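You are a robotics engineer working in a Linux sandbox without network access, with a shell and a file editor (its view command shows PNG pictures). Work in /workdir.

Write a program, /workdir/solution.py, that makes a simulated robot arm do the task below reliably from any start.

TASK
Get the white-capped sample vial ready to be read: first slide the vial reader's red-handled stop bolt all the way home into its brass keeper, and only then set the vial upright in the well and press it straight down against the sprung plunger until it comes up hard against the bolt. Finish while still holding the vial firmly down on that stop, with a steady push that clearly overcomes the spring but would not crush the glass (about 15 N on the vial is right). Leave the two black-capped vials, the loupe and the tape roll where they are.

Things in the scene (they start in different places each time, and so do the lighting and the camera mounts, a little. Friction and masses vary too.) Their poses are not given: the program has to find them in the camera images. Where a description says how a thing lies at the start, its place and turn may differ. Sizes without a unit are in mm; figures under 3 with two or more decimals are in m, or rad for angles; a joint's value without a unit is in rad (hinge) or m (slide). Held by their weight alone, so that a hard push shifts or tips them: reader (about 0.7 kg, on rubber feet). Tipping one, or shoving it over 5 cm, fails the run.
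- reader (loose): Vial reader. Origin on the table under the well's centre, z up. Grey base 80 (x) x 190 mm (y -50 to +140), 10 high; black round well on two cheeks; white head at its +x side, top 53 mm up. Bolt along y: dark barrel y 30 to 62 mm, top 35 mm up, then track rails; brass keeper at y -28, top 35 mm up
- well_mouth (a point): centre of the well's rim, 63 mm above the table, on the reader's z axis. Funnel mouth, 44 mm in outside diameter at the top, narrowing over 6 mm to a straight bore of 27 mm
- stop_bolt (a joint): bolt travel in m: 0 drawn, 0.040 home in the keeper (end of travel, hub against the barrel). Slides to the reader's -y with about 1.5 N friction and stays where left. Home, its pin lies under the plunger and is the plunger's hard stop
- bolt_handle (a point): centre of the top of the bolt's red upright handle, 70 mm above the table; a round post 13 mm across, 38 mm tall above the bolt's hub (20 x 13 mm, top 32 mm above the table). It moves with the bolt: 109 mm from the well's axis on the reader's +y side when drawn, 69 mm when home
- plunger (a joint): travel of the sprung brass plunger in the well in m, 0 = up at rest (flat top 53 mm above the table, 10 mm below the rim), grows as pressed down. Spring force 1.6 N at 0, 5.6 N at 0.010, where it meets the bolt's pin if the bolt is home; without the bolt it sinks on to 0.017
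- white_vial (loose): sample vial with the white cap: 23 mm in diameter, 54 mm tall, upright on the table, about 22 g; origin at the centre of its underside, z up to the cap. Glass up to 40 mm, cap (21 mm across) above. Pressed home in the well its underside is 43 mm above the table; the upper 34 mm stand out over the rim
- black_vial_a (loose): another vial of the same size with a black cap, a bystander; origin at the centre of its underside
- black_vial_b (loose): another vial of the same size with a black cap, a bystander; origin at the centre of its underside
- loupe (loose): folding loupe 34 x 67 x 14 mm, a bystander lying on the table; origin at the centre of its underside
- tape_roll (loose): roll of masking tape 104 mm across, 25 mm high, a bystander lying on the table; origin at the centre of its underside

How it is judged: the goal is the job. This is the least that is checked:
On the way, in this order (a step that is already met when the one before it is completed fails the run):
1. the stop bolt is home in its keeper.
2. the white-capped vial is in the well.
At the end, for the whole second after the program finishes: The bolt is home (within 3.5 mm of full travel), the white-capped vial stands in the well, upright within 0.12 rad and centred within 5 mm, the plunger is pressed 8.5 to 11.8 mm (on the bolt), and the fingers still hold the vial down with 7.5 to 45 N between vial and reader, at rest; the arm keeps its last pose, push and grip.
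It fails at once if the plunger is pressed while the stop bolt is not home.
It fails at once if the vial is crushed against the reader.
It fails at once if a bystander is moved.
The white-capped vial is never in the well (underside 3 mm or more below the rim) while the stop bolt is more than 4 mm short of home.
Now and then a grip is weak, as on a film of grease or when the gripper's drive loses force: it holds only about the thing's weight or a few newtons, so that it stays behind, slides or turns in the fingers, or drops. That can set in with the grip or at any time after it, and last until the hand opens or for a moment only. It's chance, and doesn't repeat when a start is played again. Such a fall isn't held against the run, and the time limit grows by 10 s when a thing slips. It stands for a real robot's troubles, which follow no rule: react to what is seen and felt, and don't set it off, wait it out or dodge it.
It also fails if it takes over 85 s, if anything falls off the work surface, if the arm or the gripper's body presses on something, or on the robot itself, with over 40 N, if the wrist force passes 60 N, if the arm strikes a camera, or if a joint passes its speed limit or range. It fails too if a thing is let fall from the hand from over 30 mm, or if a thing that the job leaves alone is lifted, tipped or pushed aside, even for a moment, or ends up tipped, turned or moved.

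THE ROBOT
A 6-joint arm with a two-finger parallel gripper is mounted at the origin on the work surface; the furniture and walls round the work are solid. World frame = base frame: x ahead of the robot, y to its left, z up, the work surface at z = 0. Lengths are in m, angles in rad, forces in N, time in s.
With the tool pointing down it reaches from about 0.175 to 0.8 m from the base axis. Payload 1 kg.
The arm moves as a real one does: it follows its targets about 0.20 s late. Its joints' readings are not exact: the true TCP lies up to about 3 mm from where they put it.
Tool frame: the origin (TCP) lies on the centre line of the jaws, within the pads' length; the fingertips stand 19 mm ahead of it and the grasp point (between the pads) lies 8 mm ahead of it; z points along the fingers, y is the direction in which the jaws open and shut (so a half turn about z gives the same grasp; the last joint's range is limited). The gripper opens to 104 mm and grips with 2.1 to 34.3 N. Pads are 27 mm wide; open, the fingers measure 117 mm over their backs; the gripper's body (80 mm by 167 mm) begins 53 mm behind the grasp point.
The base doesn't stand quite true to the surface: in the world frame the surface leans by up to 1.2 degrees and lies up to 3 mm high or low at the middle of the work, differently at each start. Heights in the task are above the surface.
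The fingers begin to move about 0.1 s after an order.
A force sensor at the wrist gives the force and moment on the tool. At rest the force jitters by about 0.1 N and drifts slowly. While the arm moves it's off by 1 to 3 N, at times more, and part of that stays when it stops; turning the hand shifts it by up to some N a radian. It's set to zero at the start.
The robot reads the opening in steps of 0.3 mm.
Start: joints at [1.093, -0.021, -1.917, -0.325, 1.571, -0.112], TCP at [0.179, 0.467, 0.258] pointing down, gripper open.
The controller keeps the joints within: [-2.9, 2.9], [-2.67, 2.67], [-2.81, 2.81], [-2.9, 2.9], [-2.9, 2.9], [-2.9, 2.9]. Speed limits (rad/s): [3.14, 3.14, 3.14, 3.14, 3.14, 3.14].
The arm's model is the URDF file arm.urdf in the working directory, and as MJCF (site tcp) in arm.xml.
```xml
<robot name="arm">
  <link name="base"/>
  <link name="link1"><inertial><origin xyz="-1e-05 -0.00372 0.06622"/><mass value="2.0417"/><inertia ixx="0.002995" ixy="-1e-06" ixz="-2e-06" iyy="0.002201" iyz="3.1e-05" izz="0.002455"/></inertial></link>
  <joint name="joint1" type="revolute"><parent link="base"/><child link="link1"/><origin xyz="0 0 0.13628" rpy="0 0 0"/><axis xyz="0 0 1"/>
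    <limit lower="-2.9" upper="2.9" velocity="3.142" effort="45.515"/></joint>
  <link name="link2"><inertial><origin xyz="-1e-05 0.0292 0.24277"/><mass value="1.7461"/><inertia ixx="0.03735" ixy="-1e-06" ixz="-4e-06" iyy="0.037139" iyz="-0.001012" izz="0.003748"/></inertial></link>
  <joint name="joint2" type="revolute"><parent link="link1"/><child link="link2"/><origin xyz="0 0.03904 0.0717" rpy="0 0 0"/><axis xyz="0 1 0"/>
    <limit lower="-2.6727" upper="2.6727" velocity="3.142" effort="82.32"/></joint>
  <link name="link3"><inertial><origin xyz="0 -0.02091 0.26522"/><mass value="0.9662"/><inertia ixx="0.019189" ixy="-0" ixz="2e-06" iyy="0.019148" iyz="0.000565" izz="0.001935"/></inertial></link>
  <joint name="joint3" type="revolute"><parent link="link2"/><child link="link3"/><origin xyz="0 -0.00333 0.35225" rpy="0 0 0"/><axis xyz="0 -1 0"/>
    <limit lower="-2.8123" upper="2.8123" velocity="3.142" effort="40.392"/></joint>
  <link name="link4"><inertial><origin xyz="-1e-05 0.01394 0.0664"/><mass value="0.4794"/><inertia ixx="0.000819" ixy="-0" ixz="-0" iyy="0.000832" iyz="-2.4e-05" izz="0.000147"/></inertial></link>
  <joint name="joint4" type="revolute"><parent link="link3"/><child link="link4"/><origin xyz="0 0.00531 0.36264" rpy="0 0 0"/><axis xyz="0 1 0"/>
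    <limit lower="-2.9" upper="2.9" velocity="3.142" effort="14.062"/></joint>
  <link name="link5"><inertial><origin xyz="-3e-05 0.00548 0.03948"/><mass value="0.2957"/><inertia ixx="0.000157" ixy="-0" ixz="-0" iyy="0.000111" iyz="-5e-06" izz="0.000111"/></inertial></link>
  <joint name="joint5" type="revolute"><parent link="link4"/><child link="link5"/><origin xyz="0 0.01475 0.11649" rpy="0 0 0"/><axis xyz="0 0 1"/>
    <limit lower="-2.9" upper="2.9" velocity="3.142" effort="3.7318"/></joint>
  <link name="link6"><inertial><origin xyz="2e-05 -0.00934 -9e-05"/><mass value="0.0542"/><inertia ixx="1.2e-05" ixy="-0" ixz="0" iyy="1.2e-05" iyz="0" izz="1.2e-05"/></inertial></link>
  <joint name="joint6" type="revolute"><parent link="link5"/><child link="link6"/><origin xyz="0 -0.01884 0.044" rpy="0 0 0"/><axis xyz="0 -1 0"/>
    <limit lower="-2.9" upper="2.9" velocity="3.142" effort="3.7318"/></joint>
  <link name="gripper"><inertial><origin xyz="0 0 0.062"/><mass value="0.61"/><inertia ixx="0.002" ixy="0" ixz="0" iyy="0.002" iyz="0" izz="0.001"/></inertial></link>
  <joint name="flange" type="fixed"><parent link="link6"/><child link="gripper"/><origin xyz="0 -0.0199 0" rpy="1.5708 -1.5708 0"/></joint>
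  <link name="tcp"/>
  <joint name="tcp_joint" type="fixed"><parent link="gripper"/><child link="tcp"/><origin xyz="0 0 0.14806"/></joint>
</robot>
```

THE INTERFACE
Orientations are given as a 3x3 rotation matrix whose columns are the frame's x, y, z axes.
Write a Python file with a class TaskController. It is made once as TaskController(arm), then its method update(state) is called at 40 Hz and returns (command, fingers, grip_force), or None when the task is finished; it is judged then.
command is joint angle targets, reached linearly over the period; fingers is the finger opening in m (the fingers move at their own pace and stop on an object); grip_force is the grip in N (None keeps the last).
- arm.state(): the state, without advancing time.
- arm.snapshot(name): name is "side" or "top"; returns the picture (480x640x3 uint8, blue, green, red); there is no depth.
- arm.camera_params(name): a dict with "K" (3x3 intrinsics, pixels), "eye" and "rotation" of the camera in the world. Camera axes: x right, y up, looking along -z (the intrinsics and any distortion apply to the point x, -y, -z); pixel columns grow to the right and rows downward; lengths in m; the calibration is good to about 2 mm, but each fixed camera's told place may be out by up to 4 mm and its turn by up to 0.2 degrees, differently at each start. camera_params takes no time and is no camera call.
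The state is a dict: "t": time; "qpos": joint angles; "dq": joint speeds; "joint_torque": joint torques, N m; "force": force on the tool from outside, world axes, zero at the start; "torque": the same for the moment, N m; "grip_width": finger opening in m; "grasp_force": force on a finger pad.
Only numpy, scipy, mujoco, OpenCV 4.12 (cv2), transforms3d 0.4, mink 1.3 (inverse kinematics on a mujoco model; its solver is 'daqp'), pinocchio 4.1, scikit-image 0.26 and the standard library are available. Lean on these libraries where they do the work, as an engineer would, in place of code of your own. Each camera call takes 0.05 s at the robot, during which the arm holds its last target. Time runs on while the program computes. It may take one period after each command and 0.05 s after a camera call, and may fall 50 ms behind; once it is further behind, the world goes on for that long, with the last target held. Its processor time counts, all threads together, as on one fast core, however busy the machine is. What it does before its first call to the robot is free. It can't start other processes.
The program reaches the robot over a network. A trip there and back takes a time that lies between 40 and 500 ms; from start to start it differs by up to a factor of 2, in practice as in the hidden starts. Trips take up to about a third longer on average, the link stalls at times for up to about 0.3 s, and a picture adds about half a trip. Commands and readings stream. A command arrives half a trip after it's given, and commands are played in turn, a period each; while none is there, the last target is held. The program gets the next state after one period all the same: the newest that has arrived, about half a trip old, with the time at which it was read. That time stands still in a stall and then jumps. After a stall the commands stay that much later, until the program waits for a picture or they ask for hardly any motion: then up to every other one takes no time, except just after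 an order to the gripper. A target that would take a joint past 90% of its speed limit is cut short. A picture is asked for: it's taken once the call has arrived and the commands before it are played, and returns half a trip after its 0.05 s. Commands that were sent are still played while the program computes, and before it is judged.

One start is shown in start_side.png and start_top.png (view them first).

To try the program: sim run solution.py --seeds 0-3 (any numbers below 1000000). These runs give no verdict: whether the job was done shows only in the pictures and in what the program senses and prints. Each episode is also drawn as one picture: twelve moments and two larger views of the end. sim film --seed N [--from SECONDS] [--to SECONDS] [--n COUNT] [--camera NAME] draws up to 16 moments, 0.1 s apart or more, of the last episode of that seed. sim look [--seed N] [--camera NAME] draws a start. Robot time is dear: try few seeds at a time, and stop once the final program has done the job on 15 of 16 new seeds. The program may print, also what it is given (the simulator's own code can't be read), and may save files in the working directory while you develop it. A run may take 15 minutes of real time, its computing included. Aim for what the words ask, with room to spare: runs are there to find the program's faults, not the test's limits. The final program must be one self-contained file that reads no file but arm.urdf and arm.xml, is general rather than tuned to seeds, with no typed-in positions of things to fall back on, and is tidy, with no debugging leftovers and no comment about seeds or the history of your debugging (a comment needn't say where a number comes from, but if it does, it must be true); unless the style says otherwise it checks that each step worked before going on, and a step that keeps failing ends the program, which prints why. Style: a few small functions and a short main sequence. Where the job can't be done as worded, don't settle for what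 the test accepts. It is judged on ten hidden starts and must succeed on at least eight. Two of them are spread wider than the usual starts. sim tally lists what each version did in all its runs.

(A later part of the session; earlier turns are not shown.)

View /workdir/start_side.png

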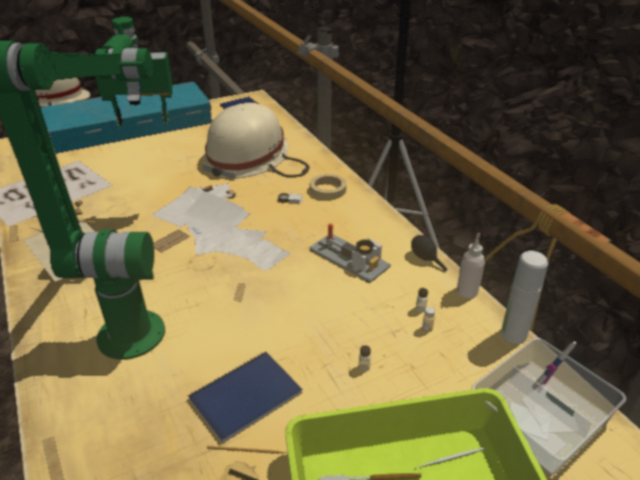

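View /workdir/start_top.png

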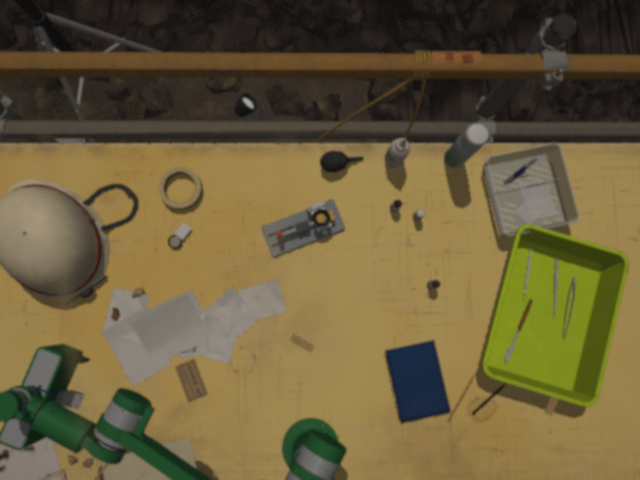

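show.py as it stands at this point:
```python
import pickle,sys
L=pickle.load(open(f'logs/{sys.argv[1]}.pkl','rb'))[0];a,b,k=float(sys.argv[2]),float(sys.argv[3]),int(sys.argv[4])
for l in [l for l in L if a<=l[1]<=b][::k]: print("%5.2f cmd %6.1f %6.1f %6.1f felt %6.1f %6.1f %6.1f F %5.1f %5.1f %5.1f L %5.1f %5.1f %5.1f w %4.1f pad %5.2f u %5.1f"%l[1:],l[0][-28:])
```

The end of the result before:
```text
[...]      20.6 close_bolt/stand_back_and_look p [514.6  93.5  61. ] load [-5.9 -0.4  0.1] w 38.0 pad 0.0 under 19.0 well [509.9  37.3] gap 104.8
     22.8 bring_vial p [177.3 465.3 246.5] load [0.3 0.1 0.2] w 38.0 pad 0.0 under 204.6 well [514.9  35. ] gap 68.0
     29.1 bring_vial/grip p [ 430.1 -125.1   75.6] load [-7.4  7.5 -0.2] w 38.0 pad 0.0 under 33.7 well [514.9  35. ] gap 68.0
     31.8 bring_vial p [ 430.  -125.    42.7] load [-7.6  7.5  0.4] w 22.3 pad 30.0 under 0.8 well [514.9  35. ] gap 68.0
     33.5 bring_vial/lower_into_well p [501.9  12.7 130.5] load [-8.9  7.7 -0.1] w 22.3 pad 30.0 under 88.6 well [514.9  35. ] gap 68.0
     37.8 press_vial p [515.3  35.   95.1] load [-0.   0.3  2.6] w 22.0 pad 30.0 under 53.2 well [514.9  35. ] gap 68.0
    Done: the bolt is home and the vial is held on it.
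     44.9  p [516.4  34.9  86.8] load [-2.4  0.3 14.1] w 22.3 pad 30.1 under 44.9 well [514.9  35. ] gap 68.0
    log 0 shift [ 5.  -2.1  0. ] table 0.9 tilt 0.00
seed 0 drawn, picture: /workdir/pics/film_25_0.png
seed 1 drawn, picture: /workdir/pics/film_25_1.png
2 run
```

```bash
cd /workdir; python show.py 0 2 18 6; python show.py 0 33 61 8; echo; python show.py 1 34 46 8
```

View /workdir/pics/film_25_0.png

```text
 2.00 cmd  584.3   21.8  165.4 felt  585.5   25.2  198.6 F   0.8   1.7   0.5 L   0.8   1.7   0.5 w 38.0 pad  0.00 u 157.6 close_bolt/touch_handle/move
 2.15 cmd  584.3   21.8  132.8 felt  585.4   23.6  183.8 F   0.1   0.3  -0.1 L   0.1   0.3  -0.1 w 38.0 pad  0.00 u 142.8 close_bolt/touch_handle/move
 2.30 cmd  584.3   21.8   99.7 felt  585.6   23.2  158.3 F   0.6   0.8   0.8 L   0.6   0.8   0.8 w 38.0 pad  0.00 u 117.3 close_bolt/touch_handle/move
 2.45 cmd  584.3   21.8   73.1 felt  585.6   23.2  127.0 F   0.5   0.6  -0.2 L   0.5   0.6  -0.2 w 38.0 pad  0.00 u  86.0 close_bolt/touch_handle/move
 2.60 cmd  584.3   21.8   60.3 felt  585.3   23.1   96.4 F   0.4  -0.7  -0.4 L   0.4  -0.7  -0.4 w 38.0 pad  0.00 u  55.4 close_bolt/touch_handle/move
 2.75 cmd  584.3   21.8   60.0 felt  584.7   23.2   73.6 F   1.0   0.5  -1.0 L   1.0   0.5  -1.0 w 38.0 pad  0.00 u  32.6 ose_bolt/touch_handle/settle
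 2.90 cmd  584.3   21.8   60.0 felt  584.6   22.8   63.9 F   0.9  -0.3  -0.0 L   0.9  -0.3  -0.0 w 38.0 pad  0.00 u  22.9 ose_bolt/touch_handle/settle
 3.05 cmd  584.3   21.8   60.0 felt  584.6   22.3   61.4 F   0.9  -0.1   0.0 L   0.9  -0.1   0.0 w 38.0 pad  0.00 u  20.4 ose_bolt/touch_handle/settle
 3.20 cmd  584.6   21.7   60.0 felt  584.5   22.0   60.6 F   0.8  -0.1  -0.1 L   0.8  -0.1  -0.1 w 38.0 pad  0.00 u  19.6 lose_bolt/touch_handle/creep
 3.35 cmd  585.4   21.3   60.0 felt  584.5   21.8   60.2 F   0.8  -0.2   0.1 L   0.8  -0.2   0.1 w 38.0 pad  0.00 u  19.2 lose_bolt/touch_handle/creep
 3.50 cmd  586.2   20.9   60.0 felt  584.3   21.6   59.6 F   0.7   0.2  -0.0 L   0.7   0.2  -0.0 w 38.0 pad  0.00 u  18.6 lose_bolt/touch_handle/creep
 3.65 cmd  587.0   20.5   60.0 felt  584.7   21.3   59.2 F   0.5   0.0  -0.2 L   0.5   0.0  -0.2 w 38.0 pad  0.00 u  18.2 lose_bolt/touch_handle/creep
 3.80 cmd  587.8   20.1   60.0 felt  586.0   20.8   59.7 F   0.6  -0.1  -0.1 L   0.6  -0.1  -0.1 w 38.0 pad  0.00 u  18.7 lose_bolt/touch_handle/creep
 3.95 cmd  588.6   19.7   60.0 felt  587.0   20.4   59.9 F   0.5   0.1  -0.1 L   0.5   0.1  -0.1 w 38.0 pad  0.00 u  18.9 lose_bolt/touch_handle/creep
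 4.10 cmd  589.4   19.3   60.0 felt  587.9   20.0   59.9 F   0.5   0.1  -0.1 L   0.5   0.1  -0.1 w 38.0 pad  0.00 u  18.9 lose_bolt/touch_handle/creep
 4.25 cmd  590.2   18.9   60.0 felt  588.7   19.6   60.0 F   0.7   0.0   0.1 L   0.7   0.0   0.1 w 38.0 pad  0.00 u  19.0 lose_bolt/touch_handle/creep
 4.40 cmd  591.0   18.5   60.0 felt  589.6   19.2   60.0 F   0.4   0.1  -0.2 L   0.4   0.1  -0.2 w 38.0 pad  0.00 u  19.0 lose_bolt/touch_handle/creep
 4.55 cmd  591.8   18.1   60.0 felt  590.4   18.8   60.0 F   0.7   0.2  -0.2 L   0.7   0.2  -0.2 w 38.0 pad  0.00 u  19.0 lose_bolt/touch_handle/creep
 4.70 cmd  592.7   17.7   60.0 felt  591.2   18.4   60.0 F   0.4  -0.0  -0.0 L   0.4  -0.0  -0.0 w 38.0 pad  0.00 u  19.0 lose_bolt/touch_handle/creep
 4.85 cmd  593.5   17.3   60.0 felt  592.0   18.0   60.0 F   0.5  -0.2  -0.2 L   0.5  -0.2  -0.2 w 38.0 pad  0.00 u  19.0 lose_bolt/touch_handle/creep
 5.00 cmd  594.3   16.9   60.0 felt  592.8   17.6   60.0 F   0.5  -0.0  -0.2 L   0.5  -0.0  -0.2 w 38.0 pad  0.00 u  19.0 lose_bolt/touch_handle/creep
 5.15 cmd  595.1   16.5   60.0 felt  593.6   17.2   60.0 F   0.1  -0.1  -0.3 L   0.1  -0.1  -0.3 w 38.0 pad  0.00 u  19.0 lose_bolt/touch_handle/creep
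 5.30 cmd  595.9   16.1   60.0 felt  594.4   16.8   60.0 F   0.6  -0.1  -0.1 L   0.6  -0.1  -0.1 w 38.0 pad  0.00 u  19.0 lose_bolt/touch_handle/creep
 5.45 cmd  592.3   17.9   60.0 felt  595.1   16.6   59.9 F  -1.3   0.2   1.5 L  -1.3   0.2   1.5 w 38.0 pad  0.84 u  18.9 bolt/touch_handle/creep/wait
 5.60 cmd  592.3   17.9   60.0 felt  595.2   16.5   59.9 F  -2.9   0.3   3.2 L  -2.9   0.3   3.2 w 38.0 pad  1.62 u  18.9 bolt/touch_handle/creep/wait
 5.75 cmd  589.6   19.2   60.0 felt  593.8   16.6   59.3 F   0.8  -0.3   0.0 L   0.8  -0.3   0.0 w 38.0 pad  0.00 u  18.3 close_bolt/move
 5.90 cmd  585.1   21.4   60.0 felt  591.9   17.5   59.4 F   0.9  -0.5   0.2 L   0.9  -0.5   0.2 w 38.0 pad  0.00 u  18.4 close_bolt/move
 6.05 cmd  583.8   22.1   61.5 felt  588.5   19.5   59.8 F   0.7   0.0   0.0 L   0.7   0.0   0.0 w 38.0 pad  0.00 u  18.8 close_bolt/move
 6.20 cmd  583.8   22.1   77.5 felt  585.3   21.2   60.1 F   0.8  -0.1  -0.2 L   0.8  -0.1  -0.2 w 38.0 pad  0.00 u  19.1 close_bolt/move
 6.35 cmd  583.8   22.1   93.5 felt  583.8   21.8   66.7 F   0.6  -0.1   0.1 L   0.6  -0.1   0.1 w 38.0 pad  0.00 u  25.7 close_bolt/move
 6.50 cmd  583.8   22.1   95.0 felt  583.2   22.0   80.6 F  -0.2  -0.3  -0.3 L  -0.2  -0.3  -0.3 w 38.0 pad  0.00 u  39.6 close_bolt/settle
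 6.65 cmd  583.8   22.1   95.0 felt  583.8   22.0   91.1 F   1.0  -0.1   0.0 L   1.0  -0.1   0.0 w 38.0 pad  0.00 u  50.1 close_bolt/settle
 6.80 cmd  583.8   22.1   95.0 felt  583.6   22.1   93.7 F   0.4   0.1  -0.2 L   0.4   0.1  -0.2 w 38.0 pad  0.00 u  52.7 close_bolt/settle
 6.95 cmd  583.8   22.1   95.0 felt  583.6   22.1   94.5 F   0.5   0.2  -0.0 L   0.5   0.2  -0.0 w 38.0 pad  0.00 u  53.5 close_bolt/jaws
 7.10 cmd  583.8   22.1   95.0 felt  583.7   22.1   94.8 F   0.5   0.3  -0.2 L   0.5   0.3  -0.2 w 38.0 pad  0.00 u  53.8 close_bolt/jaws
 7.25 cmd  583.8   22.1   95.0 felt  583.7   22.1   94.9 F   0.5   0.2  -0.3 L   0.5   0.2  -0.3 w 18.0 pad  0.00 u  53.9 close_bolt/jaws/wait
 7.40 cmd  583.8   22.1   95.0 felt  583.8   22.1   95.0 F   0.5   0.1  -0.2 L   0.5   0.1  -0.2 w  1.0 pad  0.00 u  54.0 close_bolt/jaws/wait
 7.55 cmd  583.8   22.1   95.0 felt  583.8   22.1   95.0 F   0.6   0.2  -0.2 L   0.6   0.2  -0.2 w  0.3 pad  0.00 u  54.0 close_bolt/touch_top/move
 7.70 cmd  583.8   22.1   93.8 felt  583.8   22.1   95.0 F   0.6   0.1  -0.2 L   0.6   0.1  -0.2 w  0.3 pad  0.00 u  54.0 close_bolt/touch_top/move
 7.85 cmd  583.8   22.1   92.3 felt  583.8   22.1   95.0 F   0.7   0.2  -0.3 L   0.7   0.2  -0.3 w  0.3 pad  0.00 u  54.0 close_bolt/touch_top/move
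 8.00 cmd  583.8   22.1   92.0 felt  584.4   22.0   95.2 F   0.5   0.0  -0.1 L   0.5   0.0  -0.1 w  0.3 pad  0.00 u  54.2 close_bolt/touch_top/settle
 8.15 cmd  583.8   22.1   92.0 felt  584.6   22.0   94.0 F   0.6   0.1  -0.0 L   0.6   0.1  -0.0 w  0.3 pad  0.00 u  53.0 close_bolt/touch_top/settle
 8.30 cmd  583.8   22.1   91.2 felt  584.5   22.0   93.2 F   0.8  -0.1   0.1 L   0.8  -0.1   0.1 w  0.3 pad  0.00 u  52.2 close_bolt/touch_top/creep
 8.45 cmd  583.8   22.1   90.0 felt  584.2   22.1   92.3 F   0.4  -0.0   0.4 L   0.4  -0.0   0.4 w  0.3 pad  0.00 u  51.3 close_bolt/touch_top/creep
 8.60 cmd  583.8   22.1   88.8 felt  583.9   22.1   91.1 F   0.8  -0.2   0.0 L   0.8  -0.2   0.0 w  0.3 pad  0.00 u  50.1 close_bolt/touch_top/creep
 8.75 cmd  583.8   22.1   87.6 felt  583.8   22.1   89.8 F   0.9   0.0   0.1 L   0.9   0.0   0.1 w  0.3 pad  0.00 u  48.8 close_bolt/touch_top/creep
 8.90 cmd  583.8   22.1   86.4 felt  583.8   22.1   88.6 F   0.6  -0.1   0.0 L   0.6  -0.1   0.0 w  0.3 pad  0.00 u  47.6 close_bolt/touch_top/creep
 9.05 cmd  583.8   22.1   85.2 felt  583.8   22.1   87.4 F   0.4  -0.4   0.1 L   0.4  -0.4   0.1 w  0.3 pad  0.00 u  46.4 close_bolt/touch_top/creep
 9.20 cmd  583.8   22.1   84.0 felt  583.8   22.1   86.2 F   0.6  -0.3   0.1 L   0.6  -0.3   0.1 w  0.3 pad  0.00 u  45.2 close_bolt/touch_top/creep
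 9.35 cmd  583.8   22.1   89.0 felt  584.1   22.1   85.9 F  -2.5  -0.0   4.4 L  -2.5  -0.0   4.4 w  0.3 pad  1.99 u  44.9 se_bolt/touch_top/creep/wait
 9.45 cmd  583.8   22.1   90.0 felt  583.8   22.1   86.0 F   0.9  -0.1   1.9 L   0.9  -0.1   1.9 w  0.3 pad  0.82 u  45.0 close_bolt/touch_top/move
 9.65 cmd  583.8   22.1   93.1 felt  582.7   22.1   86.5 F   0.8  -0.5   0.2 L   0.8  -0.5   0.2 w  0.3 pad  0.00 u  45.5 close_bolt/touch_top/move
 9.80 cmd  583.8   22.1   95.0 felt  582.9   22.1   88.7 F   0.7  -0.2   0.1 L   0.7  -0.2   0.1 w  0.3 pad  0.00 u  47.7 close_bolt/touch_top/move
 9.95 cmd  583.8   22.1   95.0 felt  583.5   22.1   92.2 F   0.5  -0.1   0.1 L   0.5  -0.1   0.1 w  0.3 pad  0.00 u  46.2 close_bolt/swing
10.10 cmd  583.8   22.1   95.0 felt  583.7   22.1   94.3 F   1.1   0.0   0.2 L   1.1   0.0   0.2 w  0.3 pad  0.00 u  48.2 close_bolt/swing
10.25 cmd  583.8   22.1   95.0 felt  583.7   22.1   95.1 F   0.7  -0.1  -0.1 L   0.7  -0.1  -0.1 w  0.3 pad  0.00 u  49.0 close_bolt/swing
10.40 cmd  583.8   22.1   95.0 felt  583.7   22.1   95.8 F   2.6  -0.6   0.2 L   2.6  -0.6   0.2 w  0.3 pad  0.00 u  49.8 close_bolt/swing
10.55 cmd  583.8   22.1   95.0 felt  583.7   22.1   96.8 F   5.1  -2.9   0.5 L   5.1  -2.9   0.5 w  0.3 pad  0.00 u  50.7 close_bolt/swing
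10.70 cmd  583.8   22.1   95.0 felt  583.7   22.1   97.8 F   6.9  -5.4   1.1 L   6.9  -5.4   1.1 w  0.3 pad  0.00 u  51.7 close_bolt/swing
10.85 cmd  583.8   22.1   95.0 felt  583.7   22.1   98.7 F   6.0  -7.9  -0.7 L   6.0  -7.9  -0.7 w  0.3 pad  0.00 u  52.7 close_bolt/swing
11.00 cmd  583.8   22.1  100.0 felt  583.7   22.1   99.4 F   6.6  -9.0  -0.5 L   6.6  -9.0  -0.5 w  0.3 pad  0.00 u  53.4 close_bolt/touch_handle/jaws
11.15 cmd  583.8   22.1  100.0 felt  583.7   22.1   99.8 F   5.8  -9.7  -0.4 L   5.8  -9.7  -0.4 w  5.0 pad  0.00 u  53.7 _bolt/touch_handle/jaws/wait
11.30 cmd  583.8   22.1  100.0 felt  583.7   22.1   99.9 F   5.8 -10.1  -0.1 L   5.8 -10.1  -0.1 w 30.6 pad  0.00 u  53.8 _bolt/touch_handle/jaws/wait
11.45 cmd  583.8   22.1  100.0 felt  583.7   22.1  100.0 F   5.9 -10.0  -0.4 L   5.9 -10.0  -0.4 w 37.6 pad  0.00 u  53.9 _bolt/touch_handle/jaws/wait
11.60 cmd  583.8   22.1   91.9 felt  583.8   22.1  100.0 F   5.9  -9.9  -0.3 L   5.9  -9.9  -0.3 w 38.0 pad  0.00 u  54.0 close_bolt/touch_handle/move
11.75 cmd  583.8   22.1   73.2 felt  584.1   22.0  100.2 F   5.9 -10.4   0.0 L   5.9 -10.4   0.0 w 38.0 pad  0.00 u  54.1 close_bolt/touch_handle/move
11.90 cmd  583.8   22.1   65.0 felt  585.5   22.0   92.9 F   6.8 -10.4   0.4 L   6.8 -10.4   0.4 w 38.0 pad  0.00 u  46.8 ose_bolt/touch_handle/settle
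12.05 cmd  583.8   22.1   65.0 felt  584.3   22.0   76.5 F   6.1  -9.7  -0.8 L   6.1  -9.7  -0.8 w 38.0 pad  0.00 u  30.5 ose_bolt/touch_handle/settle
12.20 cmd  583.8   22.1   65.0 felt  583.9   22.1   68.2 F   6.3 -10.1   0.2 L   6.3 -10.1   0.2 w 38.0 pad  0.00 u  22.2 ose_bolt/touch_handle/settle
12.35 cmd  583.8   22.1   65.0 felt  584.0   22.1   66.1 F   6.1  -9.6   0.1 L   6.1  -9.6   0.1 w 38.0 pad  0.00 u  20.0 ose_bolt/touch_handle/settle
12.50 cmd  583.3   21.0   65.0 felt  583.9   22.1   65.4 F   6.2  -9.7   0.3 L   6.2  -9.7   0.3 w 38.0 pad  0.00 u  19.4 lose_bolt/touch_handle/creep
12.65 cmd  582.5   19.4   65.0 felt  583.7   22.1   65.1 F   6.3  -9.7   0.3 L   6.3  -9.7   0.3 w 38.0 pad  0.00 u  19.1 lose_bolt/touch_handle/creep
12.80 cmd  581.7   17.8   65.0 felt  582.9   21.3   64.3 F   6.3  -9.5   0.1 L   6.3  -9.5   0.1 w 38.0 pad  0.00 u  18.3 lose_bolt/touch_handle/creep
12.95 cmd  580.9   16.1   65.0 felt  581.9   19.5   63.7 F   6.3 -10.2   0.2 L   6.3 -10.2   0.2 w 38.0 pad  0.00 u  17.6 lose_bolt/touch_handle/creep
13.10 cmd  580.1   14.5   65.0 felt  581.3   17.6   64.3 F   6.5  -9.6  -0.0 L   6.5  -9.6  -0.0 w 38.0 pad  0.00 u  18.2 lose_bolt/touch_handle/creep
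13.25 cmd  579.3   12.9   65.0 felt  580.7   15.9   64.7 F   6.2  -9.9  -0.0 L   6.2  -9.9  -0.0 w 38.0 pad  0.00 u  18.7 lose_bolt/touch_handle/creep
13.40 cmd  578.5   11.3   65.0 felt  579.9   14.3   64.9 F   6.0  -9.9   0.0 L   6.0  -9.9   0.0 w 38.0 pad  0.00 u  18.9 lose_bolt/touch_handle/creep
13.55 cmd  577.7    9.7   65.0 felt  579.1   12.6   65.0 F   6.0  -9.5   0.0 L   6.0  -9.5   0.0 w 38.0 pad  0.00 u  19.0 lose_bolt/touch_handle/creep
13.70 cmd  580.1   14.6   65.0 felt  578.6   11.6   65.1 F   7.9  -9.2  -1.3 L   7.9  -9.2  -1.3 w 38.0 pad  0.76 u  19.0 bolt/touch_handle/creep/wait
13.85 cmd  580.0   14.5   65.0 felt  578.3   11.6   65.0 F   6.1  -9.9   0.1 L   6.1  -9.9   0.1 w 38.0 pad  0.00 u  19.0 close_bolt/move
14.00 cmd  579.1   12.7   65.0 felt  579.3   13.1   65.8 F   6.0  -9.7   0.4 L   6.0  -9.7   0.4 w 38.0 pad  0.00 u  19.7 close_bolt/move
14.15 cmd  577.4    9.1   65.0 felt  579.5   13.4   65.6 F   6.0  -9.6   0.0 L   6.0  -9.6   0.0 w 38.0 pad  0.00 u  19.5 close_bolt/move
14.30 cmd  575.2    4.6   65.0 felt  579.4   12.1   65.4 F   6.2  -9.6   0.3 L   6.2  -9.6   0.3 w 38.0 pad  0.00 u  19.4 close_bolt/move
14.45 cmd  572.7   -0.5   65.0 felt  577.7    9.2   64.8 F   7.9  -8.8  -0.4 L   7.9  -8.8  -0.4 w 38.0 pad  0.81 u  18.8 close_bolt/move
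14.60 cmd  570.3   -5.4   65.0 felt  575.1    4.2   64.8 F   8.1  -8.8  -0.6 L   8.1  -8.8  -0.6 w 38.0 pad  0.82 u  18.8 close_bolt/move
14.75 cmd  568.3   -9.5   65.0 felt  572.3   -1.1   64.8 F   8.0  -9.1  -0.8 L   8.0  -9.1  -0.8 w 38.0 pad  0.82 u  18.7 close_bolt/move
14.90 cmd  566.9  -12.2   65.0 felt  569.9   -5.9   64.7 F   7.8  -9.2  -1.2 L   7.8  -9.2  -1.2 w 38.0 pad  0.80 u  18.7 close_bolt/move
15.05 cmd  566.5  -13.0   65.0 felt  567.9   -9.6   64.7 F   7.6  -9.2  -0.8 L   7.6  -9.2  -0.8 w 38.0 pad  0.79 u  18.7 close_bolt/settle
15.20 cmd  566.5  -13.0   65.0 felt  566.8  -11.9   64.7 F   7.5  -9.1  -1.2 L   7.5  -9.1  -1.2 w 38.0 pad  0.76 u  18.7 close_bolt/settle
15.35 cmd  566.4  -13.3   65.0 felt  566.4  -12.7   64.7 F   7.6  -9.1  -1.5 L   7.6  -9.1  -1.5 w 38.0 pad  0.75 u  18.7 close_bolt/creep
15.50 cmd  566.2  -13.7   65.0 felt  566.3  -12.9   64.7 F   7.4  -9.0  -1.6 L   7.4  -9.0  -1.6 w 38.0 pad  0.75 u  18.7 close_bolt/creep
15.65 cmd  566.0  -14.1   65.0 felt  566.1  -13.2   64.8 F   7.4  -9.0  -1.6 L   7.4  -9.0  -1.6 w 38.0 pad  0.74 u  18.7 close_bolt/creep
15.80 cmd  565.8  -14.5   65.0 felt  565.9  -13.6   64.8 F   7.1  -8.5  -1.7 L   7.1  -8.5  -1.7 w 38.0 pad  0.75 u  18.7 close_bolt/creep
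15.95 cmd  565.6  -14.9   65.0 felt  565.7  -14.0   64.8 F   6.9  -8.3  -1.8 L   6.9  -8.3  -1.8 w 38.0 pad  0.75 u  18.8 close_bolt/creep
16.10 cmd  565.4  -15.3   65.0 felt  565.5  -14.4   64.8 F   6.9  -8.3  -1.6 L   6.9  -8.3  -1.6 w 38.0 pad  0.75 u  18.8 close_bolt/creep
16.25 cmd  565.2  -15.7   65.0 felt  565.5  -14.8   65.0 F   6.6  -8.3  -1.5 L   6.6  -8.3  -1.5 w 38.0 pad  0.76 u  18.9 close_bolt/creep
16.40 cmd  565.0  -16.1   65.0 felt  565.2  -15.2   65.0 F   5.9  -8.3  -1.3 L   5.9  -8.3  -1.3 w 38.0 pad  0.76 u  18.9 close_bolt/creep
16.55 cmd  564.8  -16.5   65.0 felt  565.0  -15.6   64.9 F   6.0  -7.9  -1.3 L   6.0  -7.9  -1.3 w 38.0 pad  0.76 u  18.9 close_bolt/creep
16.70 cmd  564.6  -16.9   65.0 felt  564.8  -16.0   64.9 F   5.8  -7.7  -1.3 L   5.8  -7.7  -1.3 w 38.0 pad  0.76 u  18.9 close_bolt/creep
16.85 cmd  564.4  -17.4   65.0 felt  564.8  -16.5   65.1 F   6.0  -7.9  -1.1 L   6.0  -7.9  -1.1 w 38.0 pad  0.76 u  19.1 close_bolt/creep
17.00 cmd  564.2  -17.8   65.0 felt  564.6  -16.8   65.1 F   6.3  -7.9  -1.3 L   6.3  -7.9  -1.3 w 38.0 pad  0.96 u  19.1 close_bolt/creep
17.15 cmd  565.9  -14.2   65.1 felt  564.6  -17.0   65.1 F   7.0  -7.3  -1.7 L   7.0  -7.3  -1.7 w 38.0 pad  1.30 u  19.1 close_bolt/creep/wait
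< truncated lines 103-135 >
... press_vial
38.61 cmd  538.1  -66.8   97.4 felt  541.0  -67.5  101.1 F  -5.0 -14.1  13.5 L  -6.3   1.1  13.7 w 22.3 pad 30.00 u  55.0 press_vial
38.81 cmd  537.9  -66.8   97.4 felt  540.9  -67.4  101.1 F  -4.2 -14.1  12.9 L  -5.5   1.1  13.1 w 22.3 pad 30.00 u  55.0 press_vial
39.01 cmd  537.7  -66.7   97.3 felt  540.8  -67.4  101.1 F  -3.5 -14.2  12.5 L  -4.8   1.0  12.7 w 22.3 pad 30.00 u  55.0 press_vial
39.21 cmd  537.5  -66.7   97.2 felt  540.8  -67.3  101.0 F  -3.3 -14.1  12.3 L  -4.6   1.1  12.5 w 22.3 pad 30.01 u  55.0 press_vial
39.41 cmd  537.4  -66.7   97.0 felt  540.7  -67.3  101.0 F  -2.9 -14.1  12.2 L  -4.2   1.1  12.3 w 22.3 pad 30.01 u  55.0 press_vial
39.61 cmd  537.3  -66.6   96.9 felt  540.7  -67.3  101.0 F  -2.6 -14.0  12.2 L  -3.9   1.2  12.4 w 22.3 pad 30.01 u  55.0 press_vial
39.81 cmd  537.1  -66.6   96.8 felt  540.6  -67.3  101.0 F  -2.6 -14.2  12.2 L  -3.9   1.0  12.4 w 22.3 pad 30.01 u  55.0 press_vial
40.01 cmd  537.0  -66.6   96.7 felt  540.6  -67.3  101.0 F  -2.4 -14.1  12.2 L  -3.8   1.1  12.4 w 22.3 pad 30.01 u  55.0 press_vial
40.21 cmd  536.9  -66.5   96.6 felt  540.6  -67.3  101.0 F  -2.3 -14.1  12.2 L  -3.6   1.1  12.4 w 22.3 pad 30.01 u  55.0 press_vial
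40.41 cmd  536.8  -66.5   96.5 felt  540.6  -67.2  101.0 F  -2.3 -14.1  12.3 L  -3.6   1.1  12.5 w 22.3 pad 30.01 u  55.0 press_vial
40.61 cmd  536.7  -66.4   96.4 felt  540.5  -67.2  101.0 F  -2.1 -14.1  12.3 L  -3.4   1.1  12.5 w 22.3 pad 30.01 u  54.9 press_vial
40.81 cmd  536.6  -66.4   96.3 felt  540.5  -67.2  101.0 F  -2.0 -14.1  12.5 L  -3.3   1.1  12.6 w 22.3 pad 30.01 u  54.9 press_vial
41.01 cmd  536.5  -66.4   96.2 felt  540.5  -67.2  101.0 F  -2.1 -14.0  12.6 L  -3.4   1.2  12.8 w 22.3 pad 30.01 u  54.9 press_vial
41.21 cmd  536.4  -66.3   96.1 felt  540.5  -67.2  101.0 F  -1.9 -14.1  12.6 L  -3.2   1.1  12.8 w 22.3 pad 30.02 u  54.9 press_vial
41.41 cmd  536.3  -66.3   96.0 felt  540.4  -67.2  100.9 F  -1.8 -14.0  12.7 L  -3.1   1.2  12.9 w 22.3 pad 30.02 u  54.9 press_vial
41.61 cmd  536.2  -66.3   95.9 felt  540.4  -67.2  100.9 F  -1.7 -14.0  12.7 L  -3.0   1.2  12.9 w 22.3 pad 30.02 u  54.9 press_vial
41.81 cmd  536.2  -66.3   95.9 felt  540.4  -67.2  100.9 F  -1.7 -14.0  12.6 L  -3.1   1.2  12.8 w 22.3 pad 30.02 u  54.9 press_vial
42.01 cmd  536.2  -66.3   95.9 felt  540.4  -67.2  100.9 F  -1.7 -14.1  12.7 L  -3.0   1.1  12.9 w 22.3 pad 30.02 u  54.9 press_vial
42.21 cmd  536.2  -66.3   95.9 felt  540.4  -67.2  100.9 F  -1.6 -13.9  12.7 L  -2.9   1.3  12.8 w 22.3 pad 30.02 u  54.9 press_vial
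42.41 cmd  536.2  -66.3   95.9 felt  540.4  -67.2  100.9 F  -1.7 -14.1  12.7 L  -3.0   1.1  12.8 w 22.3 pad 30.02 u  54.9 press_vial
42.61 cmd  536.2  -66.3   95.9 felt  540.4  -67.2  100.9 F  -1.8 -14.1  12.8 L  -3.1   1.1  12.9 w 22.3 pad 30.02 u  54.9 press_vial
42.81 cmd  536.2  -66.3   95.9 felt  540.4  -67.2  100.9 F  -1.7 -14.0  12.7 L  -3.0   1.1  12.8 w 22.3 pad 30.02 u  54.9 press_vial
43.01 cmd  536.2  -66.3   95.9 felt  540.4  -67.2  100.9 F  -1.8 -14.0  12.7 L  -3.2   1.1  12.9 w 22.3 pad 30.02 u  54.9 press_vial
43.21 cmd  536.2  -66.3   95.9 felt  540.4  -67.2  100.9 F  -1.7 -14.1  12.6 L  -3.0   1.1  12.8 w 22.3 pad 30.02 u  54.9 press_vial
43.41 cmd  536.2  -66.3   95.9 felt  540.4  -67.2  100.9 F  -1.8 -13.9  12.6 L  -3.1   1.2  12.8 w 22.3 pad 30.02 u  54.9 press_vial
43.61 cmd  536.2  -66.3   95.9 felt  540.4  -67.2  100.9 F  -1.8 -14.1  12.8 L  -3.1   1.1  12.9 w 22.3 pad 30.02 u  54.9 press_vial
43.81 cmd  536.2  -66.3   95.9 felt  540.4  -67.2  100.9 F  -1.8 -14.1  12.7 L  -3.1   1.0  12.9 w 22.3 pad 30.02 u  54.9 press_vial
44.01 cmd  536.2  -66.3   95.9 felt  540.4  -67.2  100.9 F  -1.7 -14.1  12.7 L  -3.0   1.1  12.9 w 22.3 pad 30.02 u  54.9 press_vial
44.21 cmd  536.2  -66.3   95.9 felt  540.4  -67.2  100.9 F  -1.8 -14.0  12.7 L  -3.1   1.1  12.8 w 22.3 pad 30.02 u  54.9 press_vial
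44.41 cmd  536.2  -66.3   95.9 felt  540.4  -67.2  100.9 F  -1.8 -14.1  12.7 L  -3.1   1.1  12.8 w 22.3 pad 30.02 u  54.9 press_vial
44.61 cmd  536.2  -66.3   95.9 felt  540.4  -67.2  100.9 F  -1.8 -14.1  12.7 L  -3.1   1.1  12.9 w 22.3 pad 30.02 u  54.9 press_vial
44.81 cmd  536.2  -66.3   95.9 felt  540.4  -67.2  100.9 F  -1.8 -14.1  12.7 L  -3.1   1.1  12.9 w 22.3 pad 30.02 u  54.9 press_vial
45.01 cmd  536.2  -66.3   95.9 felt  540.4  -67.2  100.9 F  -1.8 -14.1  12.7 L  -3.1   1.1  12.9 w 22.3 pad 30.02 u  54.9 press_vial
45.21 cmd  536.2  -66.3   95.9 felt  540.4  -67.2  100.9 F  -1.7 -14.1  12.7 L  -3.1   1.1  12.9 w 22.3 pad 30.02 u  54.9 press_vial
45.41 cmd  536.2  -66.3   95.9 felt  540.4  -67.2  100.9 F  -1.7 -14.0  12.7 L  -3.0   1.1  12.9 w 22.3 pad 30.02 u  54.9 press_vial
45.61 cmd  536.2  -66.3   95.9 felt  540.4  -67.2  100.9 F  -1.9 -14.1  12.7 L  -3.2   1.1  12.8 w 22.3 pad 30.02 u  54.9 press_vial
45.81 cmd  536.2  -66.3   95.9 felt  540.4  -67.2  100.9 F  -1.8 -14.1  12.7 L  -3.1   1.1  12.8 w 22.3 pad 30.02 u  54.9 press_vial
46.01 cmd  536.2  -66.3   95.9 felt  540.4  -67.2  100.9 F  -1.8 -14.0  12.7 L  -3.1   1.2  12.9 w 22.3 pad 30.02 u  54.9 press_vial
46.21 cmd  536.2  -66.3   95.9 felt  540.4  -67.2  100.9 F  -1.8 -14.0  12.7 L  -3.1   1.2  12.9 w 22.3 pad 30.02 u  54.9 press_vial
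46.41 cmd  536.2  -66.3   95.9 felt  540.4  -67.2  100.9 F  -1.8 -14.1  12.6 L  -3.1   1.1  12.8 w 22.3 pad 30.02 u  54.9 press_vial
46.61 cmd  536.2  -66.3   95.9 felt  540.4  -67.2  100.9 F  -1.8 -14.1  12.6 L  -3.1   1.1  12.8 w 22.3 pad 30.02 u  54.9 press_vial
46.81 cmd  536.2  -66.3   95.9 felt  540.4  -67.2  100.9 F  -1.8 -14.1  12.7 L  -3.1   1.1  12.9 w 22.3 pad 30.02 u  54.9 press_vial
47.01 cmd  536.2  -66.3   97.3 felt  540.4  -67.2  100.9 F  -1.6 -14.2  12.2 L  -2.9   1.0  12.4 w 22.3 pad 30.02 u  54.9 press_vial/regrip
47.21 cmd  536.1  -66.3   98.9 felt  540.1  -66.9  101.0 F   1.4 -14.9   8.1 L   0.1   0.3   8.3 w 22.3 pad 30.03 u  55.0 press_vial/regrip
47.41 cmd  536.1  -66.3  100.5 felt  538.6  -66.7  100.4 F   2.3 -14.9   1.8 L   1.0   0.3   1.9 w 22.3 pad 29.99 u  54.3 press_vial/regrip
47.61 cmd  536.1  -66.3  100.5 felt  535.5  -65.5   97.9 F   1.2 -15.3  -0.6 L  -0.1  -0.2  -0.4 w 22.3 pad 29.99 u  51.9 press_vial/regrip/settle
47.81 cmd  536.1  -66.3  100.5 felt  535.4  -65.6   99.1 F   1.6 -15.6  -0.2 L   0.3  -0.4  -0.0 w 22.3 pad 30.00 u  53.1 press_vial/regrip/jaws
48.01 cmd  536.1  -66.3  100.5 felt  535.4  -65.8   99.6 F   1.7 -15.1  -0.3 L   0.4   0.1  -0.1 w 23.0 pad  4.00 u  53.6 press_vial/regrip/jaws
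48.21 cmd  536.1  -66.3  100.5 felt  535.7  -66.5  100.2 F   1.2 -15.4   0.2 L  -0.1  -0.2   0.3 w 29.3 pad  0.00 u  54.2 press_vial/regrip/jaws
48.41 cmd  536.1  -66.3  100.5 felt  535.9  -66.7  100.5 F   1.1 -15.2   0.2 L  -0.2  -0.0   0.3 w 37.0 pad  0.00 u  54.4 press_vial/regrip/jaws/wait
48.61 cmd  536.1  -66.3  100.5 felt  536.0  -66.7  100.5 F   1.1 -15.4   0.2 L  -0.2  -0.2   0.4 w 38.0 pad  0.00 u  54.5 press_vial/regrip/jaws/wait
48.81 cmd  536.1  -66.3  100.5 felt  536.0  -66.7  100.5 F   1.1 -15.3   0.2 L  -0.2  -0.1   0.4 w 38.0 pad  0.00 u  54.5 press_vial/regrip/rest_force
49.01 cmd  536.1  -66.3   99.8 felt  536.0  -66.7  100.6 F   1.1 -15.2   0.2 L   0.0   0.1   0.0 w 38.0 pad  0.00 u  54.5 press_vial/regrip/grip/move
49.21 cmd  536.1  -66.3   99.0 felt  536.1  -66.6  100.6 F   1.1 -15.0   0.3 L   0.0   0.3   0.1 w 38.0 pad  0.00 u  54.6 press_vial/regrip/grip/move
49.41 cmd  536.1  -66.3   99.0 felt  536.6  -66.5  100.7 F   1.3 -15.4   0.2 L   0.2  -0.1   0.0 w 38.0 pad  0.00 u  54.7 press_vial/regrip/grip/jaws
49.61 cmd  536.1  -66.3   99.0 felt  536.6  -66.4  100.0 F   1.4 -15.0   0.3 L   0.3   0.3   0.1 w 37.0 pad  0.00 u  53.9 press_vial/regrip/grip/jaws
49.81 cmd  536.1  -66.3   99.0 felt  536.6  -66.3   99.6 F   1.4 -15.3   0.1 L   0.3  -0.0  -0.1 w 29.6 pad  0.00 u  53.6 press_vial/regrip/grip/jaws
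50.01 cmd  536.1  -66.3   99.0 felt  536.5  -66.4   99.4 F   1.4 -15.3   0.4 L   0.3   0.0   0.2 w 22.6 pad  4.00 u  53.4 s_vial/regrip/grip/jaws/wait
50.21 cmd  536.1  -66.3   99.0 felt  536.4  -66.3   99.4 F   1.4 -15.3   1.0 L   0.3   0.1   0.7 w 22.6 pad  4.00 u  53.3 s_vial/regrip/grip/jaws/wait
50.41 cmd  536.1  -66.3   99.0 felt  536.4  -66.4   99.4 F   1.4 -15.3   1.3 L   0.3  -0.0   1.1 w 22.6 pad  4.00 u  53.3 press_vial/regrip/grip/jaws
50.61 cmd  536.1  -66.3   99.0 felt  536.4  -66.3   99.4 F   1.5 -15.3   1.2 L   0.4   0.0   1.0 w 22.3 pad 30.00 u  53.3 s_vial/regrip/grip/jaws/wait
50.73 cmd  536.1  -66.3   99.0 felt  536.4  -66.3   99.3 F   1.5 -15.3   1.3 L   0.4   0.0   1.0 w 22.3 pad 30.00 u  53.3 s_vial/regrip/grip/jaws/wait
51.01 cmd  536.1  -66.3   98.7 felt  536.4  -66.3   99.3 F   1.6 -15.3   1.3 L   0.5   0.0   1.1 w 22.3 pad 30.00 u  53.2 press_vial
51.21 cmd  536.1  -66.3   98.0 felt  536.3  -66.3   99.2 F   1.6 -15.4   1.3 L   0.5  -0.1   1.1 w 22.3 pad 30.00 u  53.1 press_vial
51.41 cmd  536.1  -66.3   97.4 felt  536.3  -66.3   98.7 F   1.6 -15.2   1.3 L   0.5   0.1   1.1 w 22.3 pad 30.00 u  52.7 press_vial
51.61 cmd  536.1  -66.3   96.8 felt  536.3  -66.3   98.2 F   1.8 -15.1   1.7 L   0.7   0.2   1.5 w 22.3 pad 30.00 u  52.1 press_vial
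51.81 cmd  536.1  -66.3   96.2 felt  536.3  -66.3   97.6 F   1.9 -15.4   1.9 L   0.8  -0.1   1.6 w 22.3 pad 30.00 u  51.5 press_vial
52.01 cmd  536.1  -66.3   95.6 felt  536.3  -66.3   97.0 F   1.7 -15.5   2.1 L   0.6  -0.2   1.9 w 22.3 pad 30.00 u  50.9 press_vial
52.21 cmd  536.1  -66.3   95.1 felt  536.3  -66.3   96.4 F   1.5 -15.3   2.0 L   0.4  -0.0   1.8 w 22.3 pad 30.00 u  50.4 press_vial
52.41 cmd  536.1  -66.3   94.5 felt  536.3  -66.3   95.8 F   1.5 -15.5   2.4 L   0.4  -0.2   2.2 w 22.3 pad 30.00 u  49.8 press_vial
52.61 cmd  536.1  -66.3   93.9 felt  536.3  -66.3   95.2 F   1.7 -15.5   2.6 L   0.6  -0.2   2.4 w 22.3 pad 30.00 u  49.2 press_vial
52.81 cmd  536.1  -66.3   93.4 felt  536.3  -66.3   94.7 F   1.8 -15.5   2.8 L   0.7  -0.2   2.5 w 22.3 pad 30.00 u  48.6 press_vial
53.01 cmd  536.1  -66.3   92.8 felt  536.3  -66.3   94.1 F   1.7 -15.3   3.1 L   0.6  -0.0   2.9 w 22.3 pad 30.00 u  48.0 press_vial
53.21 cmd  536.1  -66.3   92.3 felt  536.3  -66.3   93.5 F   1.9 -15.4   3.6 L   0.8  -0.1   3.4 w 22.3 pad 30.01 u  47.5 press_vial
53.41 cmd  536.1  -66.3   91.8 felt  536.3  -66.3   93.0 F   1.7 -15.2   3.8 L   0.6   0.1   3.6 w 22.3 pad 30.01 u  46.9 press_vial
53.61 cmd  536.1  -66.3   91.3 felt  536.3  -66.2   92.5 F   1.7 -15.3   3.9 L   0.6   0.0   3.7 w 22.3 pad 30.01 u  46.4 press_vial
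53.81 cmd  536.1  -66.3   90.8 felt  536.3  -66.2   92.0 F   1.6 -15.4   4.0 L   0.5  -0.1   3.8 w 22.3 pad 30.01 u  45.9 press_vial
54.01 cmd  536.1  -66.3   90.3 felt  536.3  -66.2   91.5 F   1.7 -15.4   4.4 L   0.6  -0.1   4.1 w 22.3 pad 30.01 u  45.4 press_vial
54.21 cmd  536.1  -66.3   89.9 felt  536.3  -66.2   91.0 F   1.7 -15.5   4.8 L   0.6  -0.2   4.6 w 22.3 pad 30.01 u  44.9 press_vial
54.41 cmd  536.1  -66.3   89.4 felt  536.3  -66.2   90.5 F   1.7 -15.2   5.1 L   0.6   0.1   4.8 w 22.3 pad 30.01 u  44.4 press_vial
54.61 cmd  536.1  -66.3   89.0 felt  536.3  -66.2   90.0 F   1.8 -15.2   5.1 L   0.7   0.1   4.9 w 22.3 pad 30.01 u  44.0 press_vial
54.81 cmd  536.1  -66.3   88.5 felt  536.3  -66.2   89.5 F   1.8 -15.3   5.3 L   0.7   0.1   5.1 w 22.3 pad 30.01 u  43.5 press_vial
55.01 cmd  536.1  -66.3   88.1 felt  536.3  -66.3   89.2 F   1.0 -15.0   6.1 L  -0.1   0.3   5.9 w 22.3 pad 30.01 u  43.2 press_vial
55.21 cmd  536.1  -66.3   87.7 felt  536.4  -66.3   89.1 F   0.2 -14.7   7.5 L  -0.9   0.6   7.3 w 22.3 pad 30.00 u  43.0 press_vial
55.41 cmd  536.1  -66.2   87.4 felt  536.7  -66.4   89.0 F  -0.2 -14.6   8.7 L  -1.3   0.7   8.5 w 22.3 pad 30.00 u  42.9 press_vial
55.61 cmd  536.1  -66.2   87.2 felt  536.9  -66.5   88.9 F  -0.2 -14.5   9.0 L  -1.3   0.8   8.8 w 22.3 pad 30.00 u  42.9 press_vial
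55.81 cmd  536.1  -66.2   86.9 felt  537.0  -66.6   88.9 F  -0.3 -14.6   9.5 L  -1.4   0.7   9.2 w 22.3 pad 30.00 u  42.8 press_vial
56.01 cmd  536.0  -66.2   86.7 felt  537.2  -66.7   88.8 F  -0.4 -14.7   9.9 L  -1.5   0.6   9.7 w 22.3 pad 30.00 u  42.8 press_vial
56.21 cmd  536.0  -66.2   86.4 felt  537.3  -66.7   88.8 F  -0.6 -14.7  10.2 L  -1.7   0.6  10.0 w 22.3 pad 30.00 u  42.8 press_vial
56.41 cmd  535.9  -66.2   86.2 felt  537.3  -66.8   88.8 F  -0.8 -14.7  10.8 L  -1.9   0.7  10.6 w 22.3 pad 30.00 u  42.7 press_vial
56.61 cmd  535.9  -66.2   86.0 felt  537.4  -66.8   88.7 F  -0.7 -14.6  11.1 L  -1.8   0.7  10.9 w 22.3 pad 30.00 u  42.7 press_vial
56.81 cmd  535.9  -66.1   85.9 felt  537.5  -66.8   88.7 F  -0.9 -14.6  11.5 L  -2.0   0.7  11.3 w 22.3 pad 30.00 u  42.7 press_vial
57.01 cmd  535.8  -66.1   85.7 felt  537.6  -66.9   88.7 F  -1.1 -14.5  11.8 L  -2.2   0.8  11.6 w 22.3 pad 30.00 u  42.6 press_vial
57.21 cmd  535.7  -66.1   85.6 felt  537.6  -66.9   88.6 F  -1.1 -14.6  12.1 L  -2.2   0.8  11.8 w 22.3 pad 30.00 u  42.6 press_vial
57.41 cmd  535.7  -66.1   85.4 felt  537.7  -66.9   88.6 F  -1.1 -14.4  12.3 L  -2.2   0.9  12.0 w 22.3 pad 30.00 u  42.6 press_vial
57.61 cmd  535.6  -66.1   85.3 felt  537.7  -66.9   88.6 F  -1.0 -14.5  12.3 L  -2.1   0.8  12.1 w 22.3 pad 30.00 u  42.6 press_vial
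57.81 cmd  535.6  -66.0   85.2 felt  537.7  -67.0   88.6 F  -1.0 -14.5  12.8 L  -2.1   0.8  12.6 w 22.3 pad 30.00 u  42.6 press_vial
58.01 cmd  535.5  -66.0   85.1 felt  537.7  -67.0   88.6 F  -1.1 -14.3  12.8 L  -2.2   1.0  12.6 w 22.3 pad 30.00 u  42.5 press_vial
58.21 cmd  535.5  -66.0   85.0 felt  537.7  -67.0   88.6 F  -1.2 -14.5  13.1 L  -2.3   0.9  12.9 w 22.3 pad 30.00 u  42.5 press_vial
58.41 cmd  535.4  -66.0   84.9 felt  537.7  -67.0   88.5 F  -1.1 -14.3  13.2 L  -2.2   1.0  13.0 w 22.3 pad 30.00 u  42.5 press_vial
58.61 cmd  535.3  -65.9   84.8 felt  537.7  -67.0   88.5 F  -1.2 -14.3  13.4 L  -2.3   1.0  13.2 w 22.3 pad 30.00 u  42.5 press_vial
58.81 cmd  535.3  -65.9   84.7 felt  537.7  -67.0   88.5 F  -1.2 -14.2  13.4 L  -2.3   1.1  13.2 w 22.3 pad 30.00 u  42.5 press_vial
59.01 cmd  535.2  -65.9   84.6 felt  537.7  -67.0   88.5 F  -1.2 -14.2  13.6 L  -2.3   1.1  13.3 w 22.3 pad 30.00 u  42.5 press_vial
59.21 cmd  535.2  -65.8   84.6 felt  537.7  -67.0   88.5 F  -1.1 -14.2  13.7 L  -2.2   1.1  13.5 w 22.3 pad 30.00 u  42.4 press_vial
59.41 cmd  535.1  -65.8   84.5 felt  537.7  -67.0   88.5 F  -1.1 -14.2  13.8 L  -2.2   1.1  13.6 w 22.3 pad 30.00 u  42.4 press_vial
59.61 cmd  535.0  -65.8   84.4 felt  537.7  -67.0   88.5 F  -1.1 -14.3  13.9 L  -2.2   1.0  13.6 w 22.3 pad 30.00 u  42.4 press_vial
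59.81 cmd  535.0  -65.8   84.4 felt  537.7  -67.0   88.5 F  -1.1 -14.3  14.0 L  -2.2   1.0  13.7 w 22.3 pad 30.00 u  42.4 press_vial
60.01 cmd  534.9  -65.7   84.3 felt  537.7  -67.0   88.5 F  -1.0 -14.1  14.2 L  -2.1   1.2  13.9 w 22.3 pad 30.00 u  42.4 press_vial
60.21 cmd  534.9  -65.7   84.3 felt  537.7  -67.0   88.4 F  -1.0 -14.2  14.2 L  -2.1   1.1  14.0 w 22.3 pad 30.00 u  42.4 press_vial

Traceback (most recent call last):
  File "/workdir/show.py", line 2, in <module>
    L=pickle.load(open(f'logs/{sys.argv[1]}.pkl','rb'))[0];a,b,k=float(sys.argv[2]),float(sys.argv[3]),int(sys.argv[4])
                  ~~~~^^^^^^^^^^^^^^^^^^^^^^^^^^^^^^^^
FileNotFoundError: [Errno 2] No such file or directory: 'logs/1.pkl'
```

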